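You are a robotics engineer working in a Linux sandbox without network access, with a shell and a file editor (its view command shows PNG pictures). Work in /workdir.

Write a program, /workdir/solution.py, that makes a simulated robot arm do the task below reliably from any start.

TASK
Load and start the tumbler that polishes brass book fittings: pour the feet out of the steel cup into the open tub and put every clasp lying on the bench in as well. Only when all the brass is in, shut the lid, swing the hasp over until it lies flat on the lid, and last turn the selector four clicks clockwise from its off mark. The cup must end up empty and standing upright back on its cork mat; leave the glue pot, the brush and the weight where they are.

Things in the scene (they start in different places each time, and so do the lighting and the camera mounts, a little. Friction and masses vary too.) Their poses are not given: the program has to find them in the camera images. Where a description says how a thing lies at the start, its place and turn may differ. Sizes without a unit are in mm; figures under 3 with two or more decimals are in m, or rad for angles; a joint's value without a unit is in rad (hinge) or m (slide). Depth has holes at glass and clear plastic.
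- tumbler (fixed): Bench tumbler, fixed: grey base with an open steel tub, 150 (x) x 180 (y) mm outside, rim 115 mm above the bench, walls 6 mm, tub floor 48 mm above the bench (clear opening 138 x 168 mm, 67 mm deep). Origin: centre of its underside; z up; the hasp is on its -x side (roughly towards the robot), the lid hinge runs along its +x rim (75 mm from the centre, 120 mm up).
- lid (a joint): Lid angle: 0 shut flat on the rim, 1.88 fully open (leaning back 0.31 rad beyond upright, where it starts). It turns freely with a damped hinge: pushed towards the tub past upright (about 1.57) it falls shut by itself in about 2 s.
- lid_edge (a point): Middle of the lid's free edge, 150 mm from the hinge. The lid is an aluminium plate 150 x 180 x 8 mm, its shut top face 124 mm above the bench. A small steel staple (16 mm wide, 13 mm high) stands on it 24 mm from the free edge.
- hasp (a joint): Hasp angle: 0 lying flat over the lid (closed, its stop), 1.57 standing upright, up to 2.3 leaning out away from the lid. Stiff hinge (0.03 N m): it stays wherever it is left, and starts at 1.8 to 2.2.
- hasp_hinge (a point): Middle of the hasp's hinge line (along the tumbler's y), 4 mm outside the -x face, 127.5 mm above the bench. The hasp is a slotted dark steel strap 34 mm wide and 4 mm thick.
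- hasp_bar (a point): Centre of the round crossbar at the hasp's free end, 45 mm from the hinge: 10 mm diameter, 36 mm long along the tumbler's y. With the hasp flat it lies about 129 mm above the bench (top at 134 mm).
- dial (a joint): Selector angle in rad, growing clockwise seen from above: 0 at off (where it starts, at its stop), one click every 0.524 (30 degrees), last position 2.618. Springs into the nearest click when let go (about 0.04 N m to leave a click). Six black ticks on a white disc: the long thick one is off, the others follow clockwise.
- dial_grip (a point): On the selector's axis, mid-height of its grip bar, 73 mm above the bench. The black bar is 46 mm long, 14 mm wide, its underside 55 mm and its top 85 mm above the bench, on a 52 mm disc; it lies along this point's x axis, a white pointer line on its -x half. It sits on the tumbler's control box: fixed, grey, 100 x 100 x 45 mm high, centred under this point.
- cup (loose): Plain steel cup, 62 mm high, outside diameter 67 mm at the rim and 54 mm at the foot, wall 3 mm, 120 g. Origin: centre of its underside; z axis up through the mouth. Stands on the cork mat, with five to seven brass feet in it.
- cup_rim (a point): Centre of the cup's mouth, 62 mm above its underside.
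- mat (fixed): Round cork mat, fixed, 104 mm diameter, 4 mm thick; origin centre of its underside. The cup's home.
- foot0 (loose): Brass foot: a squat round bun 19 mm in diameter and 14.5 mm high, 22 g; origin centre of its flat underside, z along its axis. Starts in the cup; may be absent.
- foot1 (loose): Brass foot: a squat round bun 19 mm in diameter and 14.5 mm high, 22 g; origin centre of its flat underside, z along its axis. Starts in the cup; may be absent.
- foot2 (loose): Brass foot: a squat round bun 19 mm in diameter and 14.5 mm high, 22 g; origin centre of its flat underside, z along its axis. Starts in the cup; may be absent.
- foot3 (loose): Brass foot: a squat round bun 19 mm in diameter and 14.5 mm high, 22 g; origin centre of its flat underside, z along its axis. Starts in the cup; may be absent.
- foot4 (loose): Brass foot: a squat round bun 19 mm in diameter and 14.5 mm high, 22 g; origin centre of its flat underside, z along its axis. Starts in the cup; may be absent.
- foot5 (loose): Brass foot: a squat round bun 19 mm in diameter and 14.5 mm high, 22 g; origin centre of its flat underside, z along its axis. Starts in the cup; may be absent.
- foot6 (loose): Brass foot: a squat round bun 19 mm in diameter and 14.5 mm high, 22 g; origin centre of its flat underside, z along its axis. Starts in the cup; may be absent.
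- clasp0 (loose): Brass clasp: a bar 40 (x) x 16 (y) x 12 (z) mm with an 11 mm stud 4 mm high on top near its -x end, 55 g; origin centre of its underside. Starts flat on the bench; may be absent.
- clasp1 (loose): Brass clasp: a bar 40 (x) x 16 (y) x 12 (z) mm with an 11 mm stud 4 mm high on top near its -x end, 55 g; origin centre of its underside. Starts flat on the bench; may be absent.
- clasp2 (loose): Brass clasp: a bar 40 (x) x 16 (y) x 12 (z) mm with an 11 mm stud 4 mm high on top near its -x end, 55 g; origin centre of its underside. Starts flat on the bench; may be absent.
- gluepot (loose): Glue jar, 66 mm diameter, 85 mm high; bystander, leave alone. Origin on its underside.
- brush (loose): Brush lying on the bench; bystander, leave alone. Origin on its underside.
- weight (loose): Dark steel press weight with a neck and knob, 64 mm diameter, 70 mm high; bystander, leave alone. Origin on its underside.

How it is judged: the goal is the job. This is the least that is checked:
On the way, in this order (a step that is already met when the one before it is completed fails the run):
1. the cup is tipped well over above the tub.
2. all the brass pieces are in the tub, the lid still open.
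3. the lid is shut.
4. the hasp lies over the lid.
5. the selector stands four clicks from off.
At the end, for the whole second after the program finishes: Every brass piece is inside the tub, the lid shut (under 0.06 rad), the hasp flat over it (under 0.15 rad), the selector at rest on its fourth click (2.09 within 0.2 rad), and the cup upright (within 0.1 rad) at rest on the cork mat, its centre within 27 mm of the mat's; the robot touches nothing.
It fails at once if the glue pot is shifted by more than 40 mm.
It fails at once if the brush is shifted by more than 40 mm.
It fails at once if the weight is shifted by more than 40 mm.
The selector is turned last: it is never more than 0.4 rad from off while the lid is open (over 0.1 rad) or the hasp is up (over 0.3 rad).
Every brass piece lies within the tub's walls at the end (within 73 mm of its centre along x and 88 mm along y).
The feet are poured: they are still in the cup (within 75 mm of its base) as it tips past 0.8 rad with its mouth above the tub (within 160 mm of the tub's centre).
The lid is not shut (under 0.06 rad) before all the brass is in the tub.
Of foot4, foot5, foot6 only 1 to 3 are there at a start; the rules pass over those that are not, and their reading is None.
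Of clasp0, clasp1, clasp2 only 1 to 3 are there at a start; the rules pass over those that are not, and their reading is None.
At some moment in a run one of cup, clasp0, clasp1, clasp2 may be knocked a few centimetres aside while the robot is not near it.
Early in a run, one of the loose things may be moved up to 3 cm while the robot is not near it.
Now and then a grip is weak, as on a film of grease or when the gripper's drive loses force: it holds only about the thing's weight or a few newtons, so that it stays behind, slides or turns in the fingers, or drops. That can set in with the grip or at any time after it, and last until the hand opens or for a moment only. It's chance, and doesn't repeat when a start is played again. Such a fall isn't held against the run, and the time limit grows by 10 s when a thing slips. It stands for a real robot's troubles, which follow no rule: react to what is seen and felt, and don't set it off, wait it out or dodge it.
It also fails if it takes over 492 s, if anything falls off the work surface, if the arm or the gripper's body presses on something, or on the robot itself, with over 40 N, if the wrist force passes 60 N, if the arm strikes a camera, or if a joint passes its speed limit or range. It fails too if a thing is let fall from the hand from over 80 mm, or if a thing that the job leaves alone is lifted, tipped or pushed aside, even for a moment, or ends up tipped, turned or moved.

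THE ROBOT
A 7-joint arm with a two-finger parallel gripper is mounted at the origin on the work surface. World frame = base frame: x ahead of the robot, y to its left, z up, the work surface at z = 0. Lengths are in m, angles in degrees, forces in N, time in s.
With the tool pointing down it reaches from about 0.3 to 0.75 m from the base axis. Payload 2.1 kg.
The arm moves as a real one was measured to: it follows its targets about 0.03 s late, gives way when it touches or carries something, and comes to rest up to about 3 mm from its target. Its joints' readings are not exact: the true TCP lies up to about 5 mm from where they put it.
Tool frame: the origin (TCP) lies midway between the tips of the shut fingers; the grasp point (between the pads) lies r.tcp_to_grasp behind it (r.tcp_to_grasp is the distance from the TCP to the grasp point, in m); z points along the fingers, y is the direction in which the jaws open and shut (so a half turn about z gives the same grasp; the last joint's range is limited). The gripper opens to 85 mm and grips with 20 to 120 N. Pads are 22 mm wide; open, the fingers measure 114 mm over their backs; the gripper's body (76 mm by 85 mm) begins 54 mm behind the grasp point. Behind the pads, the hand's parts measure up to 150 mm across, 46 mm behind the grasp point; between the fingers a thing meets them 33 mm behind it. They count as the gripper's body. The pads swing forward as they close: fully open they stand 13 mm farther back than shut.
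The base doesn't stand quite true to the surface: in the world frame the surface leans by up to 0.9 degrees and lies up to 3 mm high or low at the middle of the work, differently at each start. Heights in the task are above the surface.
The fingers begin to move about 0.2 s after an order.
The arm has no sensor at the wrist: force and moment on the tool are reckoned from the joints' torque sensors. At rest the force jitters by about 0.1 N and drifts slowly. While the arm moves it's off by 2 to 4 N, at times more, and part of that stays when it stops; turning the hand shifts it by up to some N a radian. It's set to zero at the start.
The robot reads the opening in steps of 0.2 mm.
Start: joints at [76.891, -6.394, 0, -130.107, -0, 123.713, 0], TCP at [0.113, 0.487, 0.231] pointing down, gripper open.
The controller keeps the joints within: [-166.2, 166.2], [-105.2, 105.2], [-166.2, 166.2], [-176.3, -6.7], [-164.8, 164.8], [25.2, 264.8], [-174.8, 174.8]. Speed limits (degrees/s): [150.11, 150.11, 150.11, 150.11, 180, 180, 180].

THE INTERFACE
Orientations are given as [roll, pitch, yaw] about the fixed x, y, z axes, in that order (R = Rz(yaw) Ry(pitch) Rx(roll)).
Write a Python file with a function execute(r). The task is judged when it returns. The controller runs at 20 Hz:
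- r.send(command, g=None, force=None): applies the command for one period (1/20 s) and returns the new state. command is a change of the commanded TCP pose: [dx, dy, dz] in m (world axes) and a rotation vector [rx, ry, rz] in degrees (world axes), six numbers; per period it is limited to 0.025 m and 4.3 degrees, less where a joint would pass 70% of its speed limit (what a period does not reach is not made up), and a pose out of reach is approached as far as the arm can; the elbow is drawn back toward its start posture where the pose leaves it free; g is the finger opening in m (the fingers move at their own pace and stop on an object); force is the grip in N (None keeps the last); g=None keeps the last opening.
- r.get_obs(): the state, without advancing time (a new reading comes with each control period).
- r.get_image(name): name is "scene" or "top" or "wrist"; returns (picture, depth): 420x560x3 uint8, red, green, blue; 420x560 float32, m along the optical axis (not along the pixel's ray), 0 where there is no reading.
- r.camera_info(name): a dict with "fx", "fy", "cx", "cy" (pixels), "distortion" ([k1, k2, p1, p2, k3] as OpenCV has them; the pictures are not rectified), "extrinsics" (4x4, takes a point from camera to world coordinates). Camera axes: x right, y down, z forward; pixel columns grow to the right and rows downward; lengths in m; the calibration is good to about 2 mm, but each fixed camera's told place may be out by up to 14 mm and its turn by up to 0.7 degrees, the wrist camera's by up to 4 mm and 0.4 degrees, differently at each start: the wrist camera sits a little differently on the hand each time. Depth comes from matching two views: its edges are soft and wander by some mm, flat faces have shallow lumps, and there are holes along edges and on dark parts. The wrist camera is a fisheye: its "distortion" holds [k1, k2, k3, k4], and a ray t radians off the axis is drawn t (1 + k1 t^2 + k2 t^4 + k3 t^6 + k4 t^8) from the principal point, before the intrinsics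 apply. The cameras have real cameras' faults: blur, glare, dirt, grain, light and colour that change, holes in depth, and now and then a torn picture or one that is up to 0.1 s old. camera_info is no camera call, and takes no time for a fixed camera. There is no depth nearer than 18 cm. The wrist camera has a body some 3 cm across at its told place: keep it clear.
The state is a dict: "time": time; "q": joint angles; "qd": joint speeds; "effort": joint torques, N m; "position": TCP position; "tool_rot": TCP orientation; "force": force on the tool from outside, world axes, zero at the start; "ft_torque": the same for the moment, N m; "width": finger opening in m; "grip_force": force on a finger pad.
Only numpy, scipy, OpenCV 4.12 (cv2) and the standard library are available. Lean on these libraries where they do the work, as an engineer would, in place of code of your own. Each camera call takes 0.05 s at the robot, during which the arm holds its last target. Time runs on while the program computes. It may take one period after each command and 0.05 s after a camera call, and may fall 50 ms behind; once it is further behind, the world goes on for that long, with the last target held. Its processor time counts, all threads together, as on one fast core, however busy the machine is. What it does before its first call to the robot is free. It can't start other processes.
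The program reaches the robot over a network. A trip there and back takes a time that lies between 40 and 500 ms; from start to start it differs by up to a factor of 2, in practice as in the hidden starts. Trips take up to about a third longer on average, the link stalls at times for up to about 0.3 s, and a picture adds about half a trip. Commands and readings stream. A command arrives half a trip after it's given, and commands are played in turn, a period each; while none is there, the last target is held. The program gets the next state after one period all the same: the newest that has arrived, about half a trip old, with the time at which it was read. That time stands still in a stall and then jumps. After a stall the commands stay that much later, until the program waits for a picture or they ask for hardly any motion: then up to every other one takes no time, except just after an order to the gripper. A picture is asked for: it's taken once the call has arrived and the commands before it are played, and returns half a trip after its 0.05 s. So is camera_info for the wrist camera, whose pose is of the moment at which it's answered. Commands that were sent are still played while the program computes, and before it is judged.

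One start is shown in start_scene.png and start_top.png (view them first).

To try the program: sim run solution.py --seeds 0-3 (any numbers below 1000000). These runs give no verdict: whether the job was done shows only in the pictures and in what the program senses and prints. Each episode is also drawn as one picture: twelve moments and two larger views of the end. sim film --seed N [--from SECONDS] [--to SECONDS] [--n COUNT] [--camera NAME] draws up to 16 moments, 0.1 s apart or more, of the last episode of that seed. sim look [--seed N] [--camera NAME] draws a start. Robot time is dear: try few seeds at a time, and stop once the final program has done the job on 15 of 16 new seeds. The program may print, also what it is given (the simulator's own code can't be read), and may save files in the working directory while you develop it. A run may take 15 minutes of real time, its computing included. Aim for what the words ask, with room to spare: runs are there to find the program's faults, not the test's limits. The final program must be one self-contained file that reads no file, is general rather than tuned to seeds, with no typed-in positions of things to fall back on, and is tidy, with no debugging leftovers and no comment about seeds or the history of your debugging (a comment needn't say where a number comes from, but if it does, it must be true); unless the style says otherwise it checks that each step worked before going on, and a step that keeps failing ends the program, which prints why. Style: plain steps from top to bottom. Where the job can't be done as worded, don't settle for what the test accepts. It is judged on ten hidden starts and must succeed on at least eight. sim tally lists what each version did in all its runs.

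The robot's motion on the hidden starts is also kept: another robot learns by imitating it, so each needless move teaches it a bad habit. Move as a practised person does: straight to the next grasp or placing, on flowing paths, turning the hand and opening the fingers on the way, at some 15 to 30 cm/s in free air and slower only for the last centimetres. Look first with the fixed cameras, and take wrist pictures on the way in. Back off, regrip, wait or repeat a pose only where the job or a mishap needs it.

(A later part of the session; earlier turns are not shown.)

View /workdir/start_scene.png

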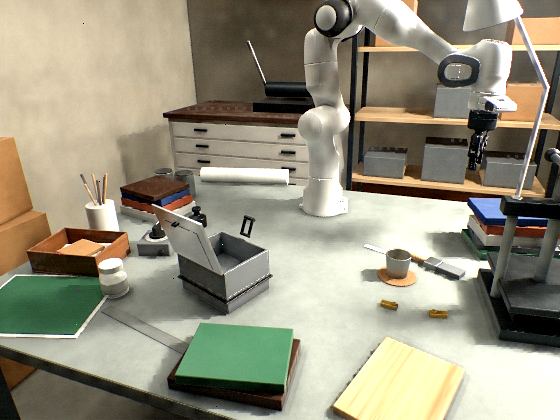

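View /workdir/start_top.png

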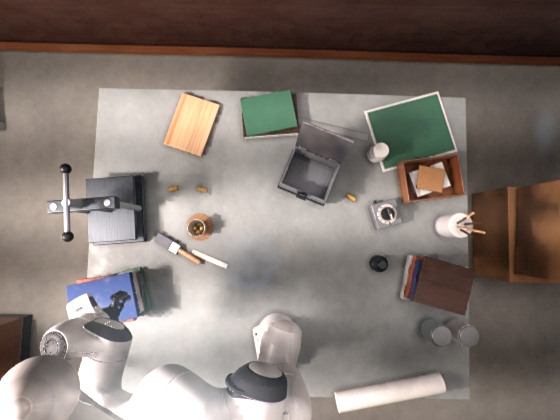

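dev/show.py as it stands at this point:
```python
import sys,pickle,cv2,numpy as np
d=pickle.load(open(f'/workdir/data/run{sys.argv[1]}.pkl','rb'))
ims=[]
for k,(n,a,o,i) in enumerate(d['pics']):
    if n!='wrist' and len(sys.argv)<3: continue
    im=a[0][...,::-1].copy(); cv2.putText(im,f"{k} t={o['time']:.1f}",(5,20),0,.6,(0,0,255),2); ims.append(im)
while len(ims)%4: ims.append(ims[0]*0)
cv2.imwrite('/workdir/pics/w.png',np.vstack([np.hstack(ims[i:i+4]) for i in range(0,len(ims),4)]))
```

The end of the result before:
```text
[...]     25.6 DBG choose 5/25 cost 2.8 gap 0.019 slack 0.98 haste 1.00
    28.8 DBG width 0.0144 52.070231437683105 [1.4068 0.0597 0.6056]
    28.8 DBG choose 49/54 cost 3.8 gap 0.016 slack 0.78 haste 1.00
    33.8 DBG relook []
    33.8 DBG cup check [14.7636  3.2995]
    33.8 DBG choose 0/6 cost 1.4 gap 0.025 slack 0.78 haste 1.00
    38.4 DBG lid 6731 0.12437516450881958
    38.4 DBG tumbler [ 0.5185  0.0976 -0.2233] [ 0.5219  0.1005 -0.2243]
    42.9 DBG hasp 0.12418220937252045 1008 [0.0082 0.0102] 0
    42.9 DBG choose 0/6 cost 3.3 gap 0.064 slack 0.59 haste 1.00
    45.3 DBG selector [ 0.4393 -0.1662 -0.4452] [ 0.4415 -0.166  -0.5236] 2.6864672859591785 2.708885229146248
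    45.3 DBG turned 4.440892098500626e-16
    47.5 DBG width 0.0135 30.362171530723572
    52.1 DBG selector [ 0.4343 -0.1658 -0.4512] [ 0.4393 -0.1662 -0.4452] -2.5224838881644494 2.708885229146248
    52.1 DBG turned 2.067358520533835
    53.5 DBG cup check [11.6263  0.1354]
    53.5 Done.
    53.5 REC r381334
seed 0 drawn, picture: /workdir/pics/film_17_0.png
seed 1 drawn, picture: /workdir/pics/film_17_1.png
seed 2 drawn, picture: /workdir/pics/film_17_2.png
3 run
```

```bash
cd /workdir/dev; python3 show.py 0; cp ../pics/w.png ../pics/w0.png; python3 - <<'E'
import pickle,numpy as np
np.set_printoptions(precision=1,suppress=True)
for s,rs in ((0,((10,20),(52,60))),(1,((28,30),(39.5,43),(52,56)))):
  d=pickle.load(open(f'/workdir/data/run{s}.pkl','rb')); print(s)
  for c,g,f,o in d['log'][::3]:
    if any(a<o['time']<b for a,b in rs): print(round(o['time'],2),round(g,3),round(o['width'],4),round(o['grip_force'],1),o['force'],o['position']*1e3,o['tool_rot'])
E
```

View /workdir/pics/w0.png

```text
0
10.36 0.0 0.0605 85.7 [-1.4 -3.2 -7.1] [615.8  41.1 161.5] [179.9  51.7  78.8]
10.49 0.0 0.0605 85.7 [-1.4 -3.  -7.2] [615.8  41.1 161.5] [179.9  51.7  78.8]
10.65 0.0 0.0605 85.7 [-1.2 -3.  -7.2] [615.8  41.2 161.4] [179.9  51.6  78.8]
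10.8 0.0 0.0605 85.7 [-0.9  0.1 -8.6] [616.8  39.7 160.7] [179.6  49.8  78.6]
10.94 0.0 0.0605 85.8 [-0.7  1.2 -9.1] [616.6  27.2 160.8] [179.8  42.5  78.5]
11.11 0.0 0.0605 85.8 [-1.3 -5.7 -5.3] [613.3   0.9 165.3] [179.7  31.8  78.3]
11.25 0.0 0.0605 85.8 [-1.8  1.6 -5.8] [611.8   4.6 155.9] [179.9  22.6  78.6]
11.38 0.0 0.0605 85.9 [-1.   2.  -3.7] [611.5   1.  151.9] [179.9  13.4  78.5]
11.53 0.0 0.0605 86.0 [-0.8  0.9 -1.9] [610.2  -4.7 149.9] [179.9   3.5  78.5]
11.7 0.0 0.0605 86.0 [-0.1  1.  -2.2] [608.8  -4.1 143.5] [-179.9   -8.2   78.6]
11.84 0.0 0.0605 85.9 [-0.2 -0.8 -1.9] [608.7  -7.  141.9] [-180.   -14.1   78.6]
11.97 0.0 0.0605 85.9 [-1.4  0.4 -1. ] [608.   -3.5 141.3] [-180.   -20.6   78.7]
12.1 0.0 0.0605 85.9 [-1.2 -0.5  0.1] [606.7  -7.7 138.4] [-179.9  -25.7   78.6]
12.28 0.0 0.0605 85.9 [-2.8  1.8  1. ] [606.6  -7.6 137.5] [-179.9  -33.1   78.7]
12.43 0.0 0.0605 85.9 [0.1 0.2 0.3] [605.9 -10.2 137. ] [-179.8  -39.8   78.6]
12.6 0.0 0.0605 85.8 [-0.6 -0.1  2.2] [605.2 -13.  137. ] [-179.8  -46.8   78.6]
12.74 0.0 0.0605 96.1 [-1.  -0.1  3. ] [604.9 -15.5 138.7] [-179.8  -52.8   78.6]
12.91 0.0 0.0605 129.7 [-1.7 -2.6  4.3] [604.1 -19.4 140.8] [-179.8  -59.8   78.6]
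13.03 0.0 0.0603 121.9 [-1.8 -2.9  4.5] [603.6 -22.  141.7] [-179.7  -64.8   78.5]
13.19 0.0 0.0603 121.9 [-1.5 -3.3  4.8] [602.9 -26.4 142.4] [-179.6  -71.1   78.4]
13.34 0.0 0.0603 121.8 [-3.9 -4.4  3.9] [603.2 -29.1 142.1] [-179.7  -73.7   78.5]
13.51 0.0 0.0603 121.8 [-3.2 -2.4  5.1] [604.7 -26.7 144.6] [179.5 -73.9  79.3]
13.66 0.0 0.0603 121.8 [-2.5 -3.8  4.1] [604.9 -27.1 145. ] [179.5 -73.8  79.3]
13.79 0.0 0.0603 121.8 [-1.4 -3.5  4. ] [604.3 -27.9 145.2] [179.5 -73.9  79.3]
13.93 0.0 0.0603 121.8 [-2.9 -3.9  3.7] [604.8 -27.7 143.8] [179.5 -73.4  79.3]
14.1 0.0 0.0603 121.7 [-2.2 -4.7  2.9] [606.1 -28.  139.6] [179.6 -67.8  79.2]
14.25 0.0 0.0603 121.6 [-0.1 -1.8  4.3] [609.1 -19.2 143.2] [179.3 -57.3  79.6]
14.39 0.0 0.0603 121.6 [-1.3 -1.8  3.5] [610.   -9.8 142.4] [179.4 -47.2  79.5]
14.46 0.0 0.0603 121.6 [-1.6 -1.9  1.8] [609.6  -8.7 139.8] [179.5 -42.7  79.3]
14.62 0.0 0.0603 121.6 [-1.3 -1.3  0.9] [610.4  -5.6 140. ] [179.6 -31.3  79.3]
14.82 0.0 0.0603 121.6 [-0.6 -0.1  0.5] [610.    0.3 143.6] [179.7 -17.5  79.3]
14.98 0.0 0.0603 121.6 [-1.6  0.1 -2. ] [609.3   0.5 145. ] [179.7  -6.5  79.3]
15.13 0.0 0.0603 121.7 [-2.7 -0.3 -2.3] [607.7   2.7 149.4] [179.8   4.   79.3]
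15.28 0.0 0.0603 121.7 [-0.3 -0.9 -3.7] [607.7   4.  152.6] [180.   14.6  79.2]
15.46 0.0 0.0603 121.7 [-2.1 -0.1 -4.4] [607.8   4.4 157.1] [-180.    26.9   79.2]
15.61 0.0 0.0603 121.7 [-0.1  0.3 -4.3] [607.1   1.6 160.9] [-179.9   37.5   79.2]
16.4 0.0 0.0603 121.9 [-2.5 -2.4 -6.6] [608.5  -6.8 164. ] [179.8  51.8  78.8]
16.57 0.0 0.0603 121.9 [-1.1 -1.8 -6.9] [608.5  -7.3 164.1] [179.8  51.9  78.8]
16.65 0.0 0.0603 121.9 [-1.2 -1.7 -6.9] [608.5  -7.2 164.1] [179.8  51.9  78.8]
16.86 0.0 0.0603 121.9 [-0.9 -1.6 -7. ] [609.3  -6.1 162.9] [179.7  51.2  78.6]
16.99 0.0 0.0603 122.0 [-0.5 -3.7 -6.5] [610.1  -4.7 162.8] [179.6  49.1  78.6]
17.11 0.0 0.0603 122.0 [-1.5 -2.6 -6.2] [611.3   1.  160.7] [179.7  45.3  78.6]
17.29 0.0 0.0603 121.9 [-1.  -4.5 -4.9] [614.8  23.2 158. ] [179.7  40.4  79. ]
17.46 0.0 0.0603 121.8 [-1.1 -2.  -7.2] [614.2  65.3 147.3] [179.9  40.8  81.2]
17.6 0.0 0.0603 121.8 [-2.  -1.1 -7.5] [606.5  96.4 145.3] [-179.8   40.8   83.9]
17.71 0.0 0.0603 121.8 [-1.2 -1.1 -4.6] [599.7 117.3 146. ] [-179.8   40.6   86.3]
17.91 0.0 0.0603 121.8 [-2.1 -1.4 -4.9] [585.9 158.4 138.8] [-179.9   40.7   90.3]
18.07 0.0 0.0603 121.8 [-2.8  0.4 -4.2] [579.4 176.3 119.4] [-179.8   40.7   92.1]
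18.16 0.0 0.0603 121.8 [-2.4 -0.9 -6.4] [578.3 180.2  97.9] [-179.7   40.7   92.7]
18.36 0.0 0.0603 121.8 [-3.3 -2.  -5.6] [574.8 190.4  53.5] [-179.7   40.6   93.9]
18.49 0.0 0.0603 121.8 [-2.3 -0.3 -6.1] [573.  196.6  34.2] [-179.9   40.8   94.4]
18.66 0.0 0.0603 121.8 [-3.  -0.7 -5.9] [574.6 196.4  25.2] [179.9  41.   94.4]
18.78 0.085 0.0603 122.2 [-4.8  0.3  1.7] [574.7 196.7  24.8] [179.8  40.9  94.2]
18.94 0.085 0.0603 122.1 [-5.6 -1.1  9.9] [574.7 196.9  24.4] [179.6  41.4  94.2]
19.12 0.085 0.0603 122.0 [-5.1 -0.6 10.8] [574.6 196.9  24.4] [179.6  41.5  94.1]
19.26 0.085 0.0603 122.0 [-5.3 -0.5 10.6] [574.7 196.9  24.4] [179.7  41.5  94.1]
19.38 0.085 0.0675 0.0 [-2.8 -1.2 -3.8] [574.5 197.6  21.6] [179.8  41.2  94.2]
19.51 0.085 0.0839 0.0 [-1.9 -1.2 -5.9] [574.8 196.   11.2] [180.   40.9  94.4]
19.72 0.085 0.0851 0.0 [-2.4 -1.3 -3.2] [576.  197.9  14.7] [179.6  40.8  94.2]
19.83 0.085 0.0851 0.0 [-2.4 -2.  -5.7] [575.5 199.   16.3] [179.7  40.8  94.3]
52.01 0.006 0.0061 0.0 [ 4.9 -7.4 -0.8] [535.5 -35.6 241.5] [-179.9    0.   -10.2]
52.15 0.006 0.0061 0.0 [ 4.7 -7.5 -0.9] [535.5 -35.6 241.5] [-179.9    0.   -10.2]
52.28 0.006 0.0061 0.0 [ 6.3 -7.8 -1. ] [533.7 -35.2 239.5] [-179.9    0.2  -10.2]
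52.46 0.006 0.0061 0.0 [ 4.4 -7.1 -0.9] [513.2 -31.1 225.5] [-179.9    0.5  -10.3]
52.6 0.006 0.0061 0.0 [ 5.7 -6.7 -0.3] [494.7 -27.7 214.8] [-179.9    0.3  -10.4]
52.73 0.006 0.0061 0.0 [ 4.4 -6.8 -0.6] [475.6 -24.4 197.2] [-179.9    0.4  -10.5]
52.91 0.006 0.0061 0.0 [ 4.1 -6.9 -0.8] [465.6 -22.7 172.6] [-179.9    0.1  -10.5]
53.06 0.006 0.0061 0.0 [ 2.4 -6.5 -0.6] [467.7 -22.9 157.3] [-179.9    0.   -10.5]
53.18 0.006 0.0061 1.4 [ 3.3 -6.9  0.7] [477.6 -24.4 154.1] [-179.9   -0.2  -10.6]
53.3 0.006 0.0061 0.9 [ 2.1 -5.9  1.6] [488.6 -26.4 156.6] [-180.    -0.2  -10.6]
53.51 0.006 0.0061 0.4 [ 5.3 -6.9  0.8] [512.5 -31.1 155.1] [179.9  -0.2 -10.6]
53.66 0.006 0.0061 0.4 [ 2.5 -7.  -2.2] [527.2 -34.  153.9] [179.9  -0.1 -10.6]
53.82 0.006 0.0061 3.3 [-3.2 -5.4 -5.4] [536.2 -35.7 150.1] [179.8   0.6 -10.6]
53.87 0.006 0.0061 4.0 [-4.8 -4.9 -5.7] [538.3 -36.1 148.1] [179.8   0.8 -10.6]
54.05 0.006 0.0061 7.9 [-13.   -2.9  -6.7] [542.9 -36.9 142.4] [179.7   1.8 -10.6]
54.24 0.006 0.0061 9.8 [-19.   -2.2  -5.4] [545.6 -37.4 137.6] [179.7   2.4 -10.6]
54.41 0.006 0.0061 10.1 [-18.9  -0.4  -3.2] [546.6 -37.6 134.9] [179.7   2.5 -10.6]
54.51 0.006 0.0061 7.7 [-16.   -2.   -3.1] [547.2 -37.8 132.4] [179.7   2.5 -10.6]
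54.71 0.006 0.0061 11.3 [-20.8  -1.7   3. ] [547.6 -37.8 130.4] [179.7   2.5 -10.6]
54.77 0.006 0.0061 11.5 [-20.9  -1.6   3.4] [547.6 -37.8 130.4] [179.7   2.5 -10.6]
54.98 0.006 0.0061 11.6 [-21.1  -1.5   3.6] [547.6 -37.8 130.4] [179.7   2.5 -10.6]
55.15 0.006 0.0061 11.4 [-21.8  -1.7   2.2] [547.7 -37.8 130.5] [179.7   2.5 -10.6]
55.26 0.006 0.0061 8.3 [-19.8  -1.3  -5.8] [547.8 -37.8 131. ] [179.7   2.5 -10.6]
55.46 0.006 0.0061 0.0 [ 7.8 -7.8  0.1] [564.3 -39.7 171.3] [-179.9   -0.6  -10.6]
56.18 0.006 0.0061 0.0 [ 3.8 -8.2 -1. ] [558.6 -39.5 213.4] [-179.9   -0.   -10.6]
56.33 0.006 0.0061 0.0 [ 3.8 -8.2 -1. ] [558.6 -39.5 213.4] [-179.9   -0.   -10.6]
56.44 0.006 0.0061 0.0 [ 4.  -8.1 -1. ] [558.6 -39.5 213.5] [-179.9   -0.   -10.6]
56.62 0.006 0.0061 0.0 [ 4.9 -7.5 -0.4] [555.6 -39.1 212.2] [-179.9    0.2  -10.6]
56.73 0.006 0.0061 0.0 [ 4.6 -8.  -1.5] [542.3 -36.7 210.1] [-179.9    0.4  -10.5]
56.93 0.006 0.0061 0.0 [ 5.3 -6.7 -0.8] [502.  -29.3 206.9] [-179.9    0.3  -10.5]
57.05 0.006 0.0061 0.0 [ 3.6 -5.8 -0.1] [481.  -25.4 200.7] [-179.9    0.3  -10.5]
57.17 0.006 0.0061 0.0 [ 4.4 -6.9 -0.1] [469.1 -23.4 186.5] [-179.9    0.2  -10.5]
57.37 0.006 0.0061 0.0 [ 4.3 -6.  -1.8] [465.9 -23.2 160.5] [-179.9    0.1  -10.5]
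57.52 0.006 0.0061 0.0 [ 3.5 -7.2 -0.7] [476.2 -23.8 154.1] [-179.9   -0.2  -10.6]
57.67 0.006 0.0061 0.0 [ 2.9 -6.9  0.1] [493.  -26.8 155.8] [-179.9   -0.4  -10.7]
57.82 0.006 0.0061 0.0 [ 4.  -6.4 -0.7] [509.1 -30.2 155. ] [-179.9   -0.3  -10.7]
57.93 0.006 0.0061 0.0 [ 4.4 -5.7 -1.6] [520.5 -32.1 154.9] [-179.9   -0.3  -10.7]
58.08 0.006 0.0061 0.0 [ 3.8 -6.1 -0.1] [535.1 -34.9 154.8] [-179.9   -0.3  -10.7]
58.23 0.006 0.0061 0.0 [ 4.5 -7.7 -0.4] [546.2 -37.1 152.2] [-180.    -0.2  -10.7]
58.4 0.006 0.0061 0.0 [ 5.1 -6.5 -1. ] [556.7 -39.  149.7] [-180.    -0.2  -10.7]
58.57 0.006 0.0061 0.0 [ 5.4 -6.1 -0.5] [563.6 -40.4 145.9] [-180.    -0.1  -10.7]
58.73 0.006 0.0061 0.3 [ 4.6 -6.1 -0. ] [564.8 -40.6 142.4] [180.   -0.  -10.7]
58.85 0.006 0.0061 0.4 [ 4.8 -4.8 -0.8] [565.4 -40.7 140. ] [180.   -0.1 -10.7]
58.98 0.006 0.0061 0.3 [ 4.5 -6.9  0.4] [566.  -40.9 135.5] [180.   -0.  -10.7]
59.17 0.006 0.0061 3.1 [ 2.2 -6.5  6.1] [566.2 -40.9 134.3] [180.   -0.  -10.6]
59.33 0.006 0.0061 3.3 [ 2.5 -6.5  5.9] [566.2 -40.9 134.3] [180.   -0.  -10.6]
59.46 0.006 0.0061 3.3 [ 2.6 -6.4  6. ] [566.2 -40.9 134.3] [180.   -0.  -10.6]
59.6 0.006 0.0061 1.5 [ 3.2 -6.3  2.3] [566.3 -40.9 134.5] [180.   -0.  -10.6]
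59.75 0.006 0.0061 0.0 [ 5.6 -7.1 -4.5] [567.1 -41.  145.4] [-180.    -0.3  -10.7]
59.89 0.006 0.0061 0.0 [ 4.1 -7.  -0.5] [564.  -40.7 186. ] [-179.9   -0.5  -10.7]
1
28.03 0.042 0.0421 0.0 [-4.2  7.5  0.1] [489.4 172.7  32.3] [179.8  -0.  -99.2]
28.06 0.042 0.0421 0.0 [-4.5  6.9 -0.2] [489.2 172.8  30.3] [ 179.8   -0.  -100.4]
28.32 0.0 0.0421 0.0 [-3.9  7.2 -0.5] [488.  172.9  10.6] [ 180.    -0.2 -105. ]
28.45 0.0 0.0421 0.0 [-4.9  6.5 -0. ] [488.4 172.5   3.3] [ 180.    -0.2 -105.1]
28.63 0.0 0.0421 0.0 [-4.8  7.6 -0.6] [488.7 173.2  -0.5] [ 179.9   -0.  -105.1]
28.73 0.0 0.0421 0.0 [-4.6  7.9 -1. ] [489.1 173.5  -0.4] [ 180.    -0.  -105.1]
28.92 0.0 0.0349 0.0 [-4.4  8.1 -1.5] [489.2 173.1  -0.7] [ 179.9   -0.1 -105.1]
29.05 0.0 0.0151 24.8 [-7.3  6.9 14.6] [489.2 173.3  -0.9] [ 179.9   -0.1 -105.1]
29.17 0.0 0.0144 51.2 [-3.4  9.3 -2. ] [489.8 173.5   0. ] [ 180.    -0.  -105.1]
29.42 0.0 0.0144 51.2 [-4.4  8.3 -1.5] [489.2 173.4  -0.6] [ 179.9   -0.1 -105.1]
29.57 0.0 0.0144 51.3 [-4.3  8.4  0.2] [489.3 173.4  -0.7] [ 179.9   -0.1 -105.1]
29.66 0.0 0.0144 51.3 [-4.2  8.4  0.1] [489.3 173.4  -0.7] [ 179.9   -0.1 -105.1]
29.87 0.0 0.0144 51.2 [-3.8  8.1 -1.4] [489.5 173.4  -0.3] [ 179.9   -0.1 -105.1]
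39.63 0.006 0.0061 0.0 [-5.1  1.7  1.6] [477.8 -67.3 233.3] [179.7   0.2 -41.4]
39.8 0.006 0.0061 0.0 [-5.1  3.3  0.9] [464.5 -54.2 223. ] [179.7   0.2 -41.3]
39.98 0.006 0.0061 0.0 [-6.7  3.6 -0.3] [439.2 -31.5 202.9] [179.6   0.2 -41.2]
40.12 0.006 0.0061 0.0 [-7.2  5.6  0.6] [427.6 -22.3 185. ] [179.7   0.  -41.2]
40.17 0.006 0.0061 0.0 [-6.6  3.4  1.2] [425.5 -21.5 177.3] [179.8   0.  -41.2]
40.38 0.006 0.0061 0.0 [-7.2  5.8  0.7] [426.1 -20.6 152.9] [179.9   0.  -41.3]
40.56 0.006 0.0061 1.4 [-8.   4.9  3.1] [438.7 -30.3 151.3] [-179.8   -0.2  -41.5]
40.62 0.006 0.0061 0.8 [-7.4  5.7  2.2] [443.7 -34.8 152.4] [-179.8   -0.1  -41.5]
40.75 0.006 0.0061 0.5 [-7.4  4.1  0.4] [455.1 -45.  152.2] [-179.8   -0.1  -41.5]
41.0 0.006 0.0061 0.4 [-7.5  4.8 -0.3] [474.4 -61.9 149.9] [-179.9   -0.   -41.5]
41.17 0.006 0.0061 1.8 [-8.2  5.8 -3.2] [480.4 -67.8 145.2] [179.8   0.5 -41.4]
41.31 0.006 0.0061 6.5 [-16.2  14.6  -5.3] [483.4 -70.4 140.3] [179.5   1.1 -41.4]
41.45 0.006 0.0061 8.5 [-23.   17.2  -3.8] [485.1 -71.8 136.4] [179.4   1.7 -41.4]
41.58 0.006 0.0061 10.3 [-23.9  19.2  -3.6] [486.2 -72.8 133.5] [179.3   2.  -41.4]
41.76 0.006 0.0061 10.3 [-25.6  18.3   0.1] [487.3 -73.7 130. ] [179.3   2.  -41.4]
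41.92 0.006 0.0061 10.3 [-25.3  18.5   2.5] [487.3 -73.9 127.5] [179.2   2.  -41.4]
41.99 0.006 0.0061 12.0 [-25.9  19.6   5.5] [487.3 -73.9 127.4] [179.2   2.  -41.4]
42.14 0.006 0.0061 13.0 [-26.5  19.7   7.5] [487.3 -73.9 127.3] [179.2   2.1 -41.4]
42.38 0.006 0.0061 12.8 [-26.7  19.8   7.1] [487.3 -73.9 127.3] [179.2   2.1 -41.4]
42.5 0.006 0.0061 12.1 [-27.   19.8   4.6] [487.4 -73.9 127.4] [179.3   2.  -41.4]
42.65 0.006 0.0061 9.0 [-24.9  20.1 -10.5] [487.  -73.4 134. ] [179.3   2.1 -41.3]
52.07 0.0 0.0317 0.0 [-5.9  2.4 -0.1] [ 300.7 -344.1   62.8] [180.   0. -28.]
52.29 0.0 0.0135 29.2 [-5.8  4.3  2.4] [ 301.  -343.5   62.9] [-180.     0.   -27.9]
52.42 0.0 0.0135 29.3 [-7.   3.4  3.1] [ 301.  -343.5   62.9] [-179.9   -0.   -27.9]
52.54 0.0 0.0135 29.3 [-6.8  3.6  3.2] [ 301.  -343.5   62.9] [-179.9   -0.   -27.9]
52.62 0.0 0.0135 29.3 [-6.6  3.7  3.1] [ 301.  -343.5   62.9] [-179.9   -0.   -27.9]
52.88 0.0 0.0135 29.3 [-6.9  4.   3. ] [ 301.  -343.5   62.9] [-179.9   -0.   -28. ]
52.98 0.0 0.0135 29.3 [-7.   4.   3.1] [ 301.  -343.5   62.9] [-179.9   -0.   -28.2]
53.18 0.0 0.0135 29.1 [-5.6  5.3  0.9] [ 300.9 -343.7   62.9] [-179.9   -0.   -32.9]
53.33 0.0 0.0135 29.0 [-7.8  4.   1.4] [ 300.6 -344.    63. ] [-179.9   -0.   -40.7]
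53.48 0.0 0.0135 28.9 [-6.8  4.4  0.8] [ 300.3 -344.3   63. ] [-179.9   -0.   -49.7]
53.62 0.0 0.0135 29.1 [-7.8  4.1  0.7] [ 299.9 -344.6   63. ] [-179.9    0.   -58.6]
53.75 0.0 0.0135 29.4 [-8.2  5.9  3.6] [ 299.6 -344.8   63. ] [-179.9    0.   -66. ]
53.92 0.0 0.0135 29.5 [-8.5  6.2  4.7] [ 299.2 -344.9   63. ] [-179.9    0.1  -76. ]
54.08 0.0 0.0135 29.6 [-9.5  8.4  3.4] [ 298.6 -345.    63. ] [180.    0.1 -85.9]
54.22 0.0 0.0135 29.7 [-10.1   9.8   4.7] [ 298.3 -345.    63. ] [179.9   0.1 -93.8]
54.32 0.0 0.0135 29.7 [-9.5  8.2  5.9] [ 298. -345.   63.] [179.9   0.2 -99.8]
54.52 0.0 0.0135 29.7 [-10.3   9.5   6.2] [ 297.4 -344.8   63. ] [ 179.8    0.1 -112.2]
54.65 0.0 0.0135 29.8 [-8.4  9.2  5.3] [ 297.1 -344.6   63. ] [ 179.7    0.1 -119.6]
54.79 0.0 0.0135 29.8 [-10.2  10.6   5.7] [ 296.7 -344.4   63. ] [ 179.6    0.1 -128. ]
54.95 0.04 0.0135 29.9 [-9.1 12.8  5.8] [ 296.4 -344.1   63. ] [ 179.6    0.  -137.4]
55.12 0.04 0.0135 29.9 [-9.4 11.7  8. ] [ 296.2 -343.8   63. ] [ 179.5   -0.1 -145.5]
55.26 0.04 0.0135 29.9 [-10.1  12.4   6.3] [ 296.1 -343.6   63. ] [ 179.5   -0.2 -147.9]
55.4 0.04 0.0135 29.9 [-9.9 12.   6.2] [ 296.2 -343.6   63. ] [ 179.5   -0.2 -148. ]
55.56 0.04 0.0149 0.0 [-3.3  9.7 -1.3] [ 296.2 -343.5   63. ] [ 179.5   -0.2 -148. ]
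55.7 0.04 0.0355 0.0 [-0.9  9.5  1. ] [ 301.6 -343.5   63.6] [-179.9   -0.1 -147.9]
55.87 0.04 0.0401 0.0 [-2.4  8.7 -0.3] [ 300.4 -344.1   63.2] [-180.    -0.  -148.1]
55.97 0.04 0.0401 0.0 [-1.9  9.3 -0.8] [ 300.7 -344.2   63.4] [-180.    -0.  -148.1]
```

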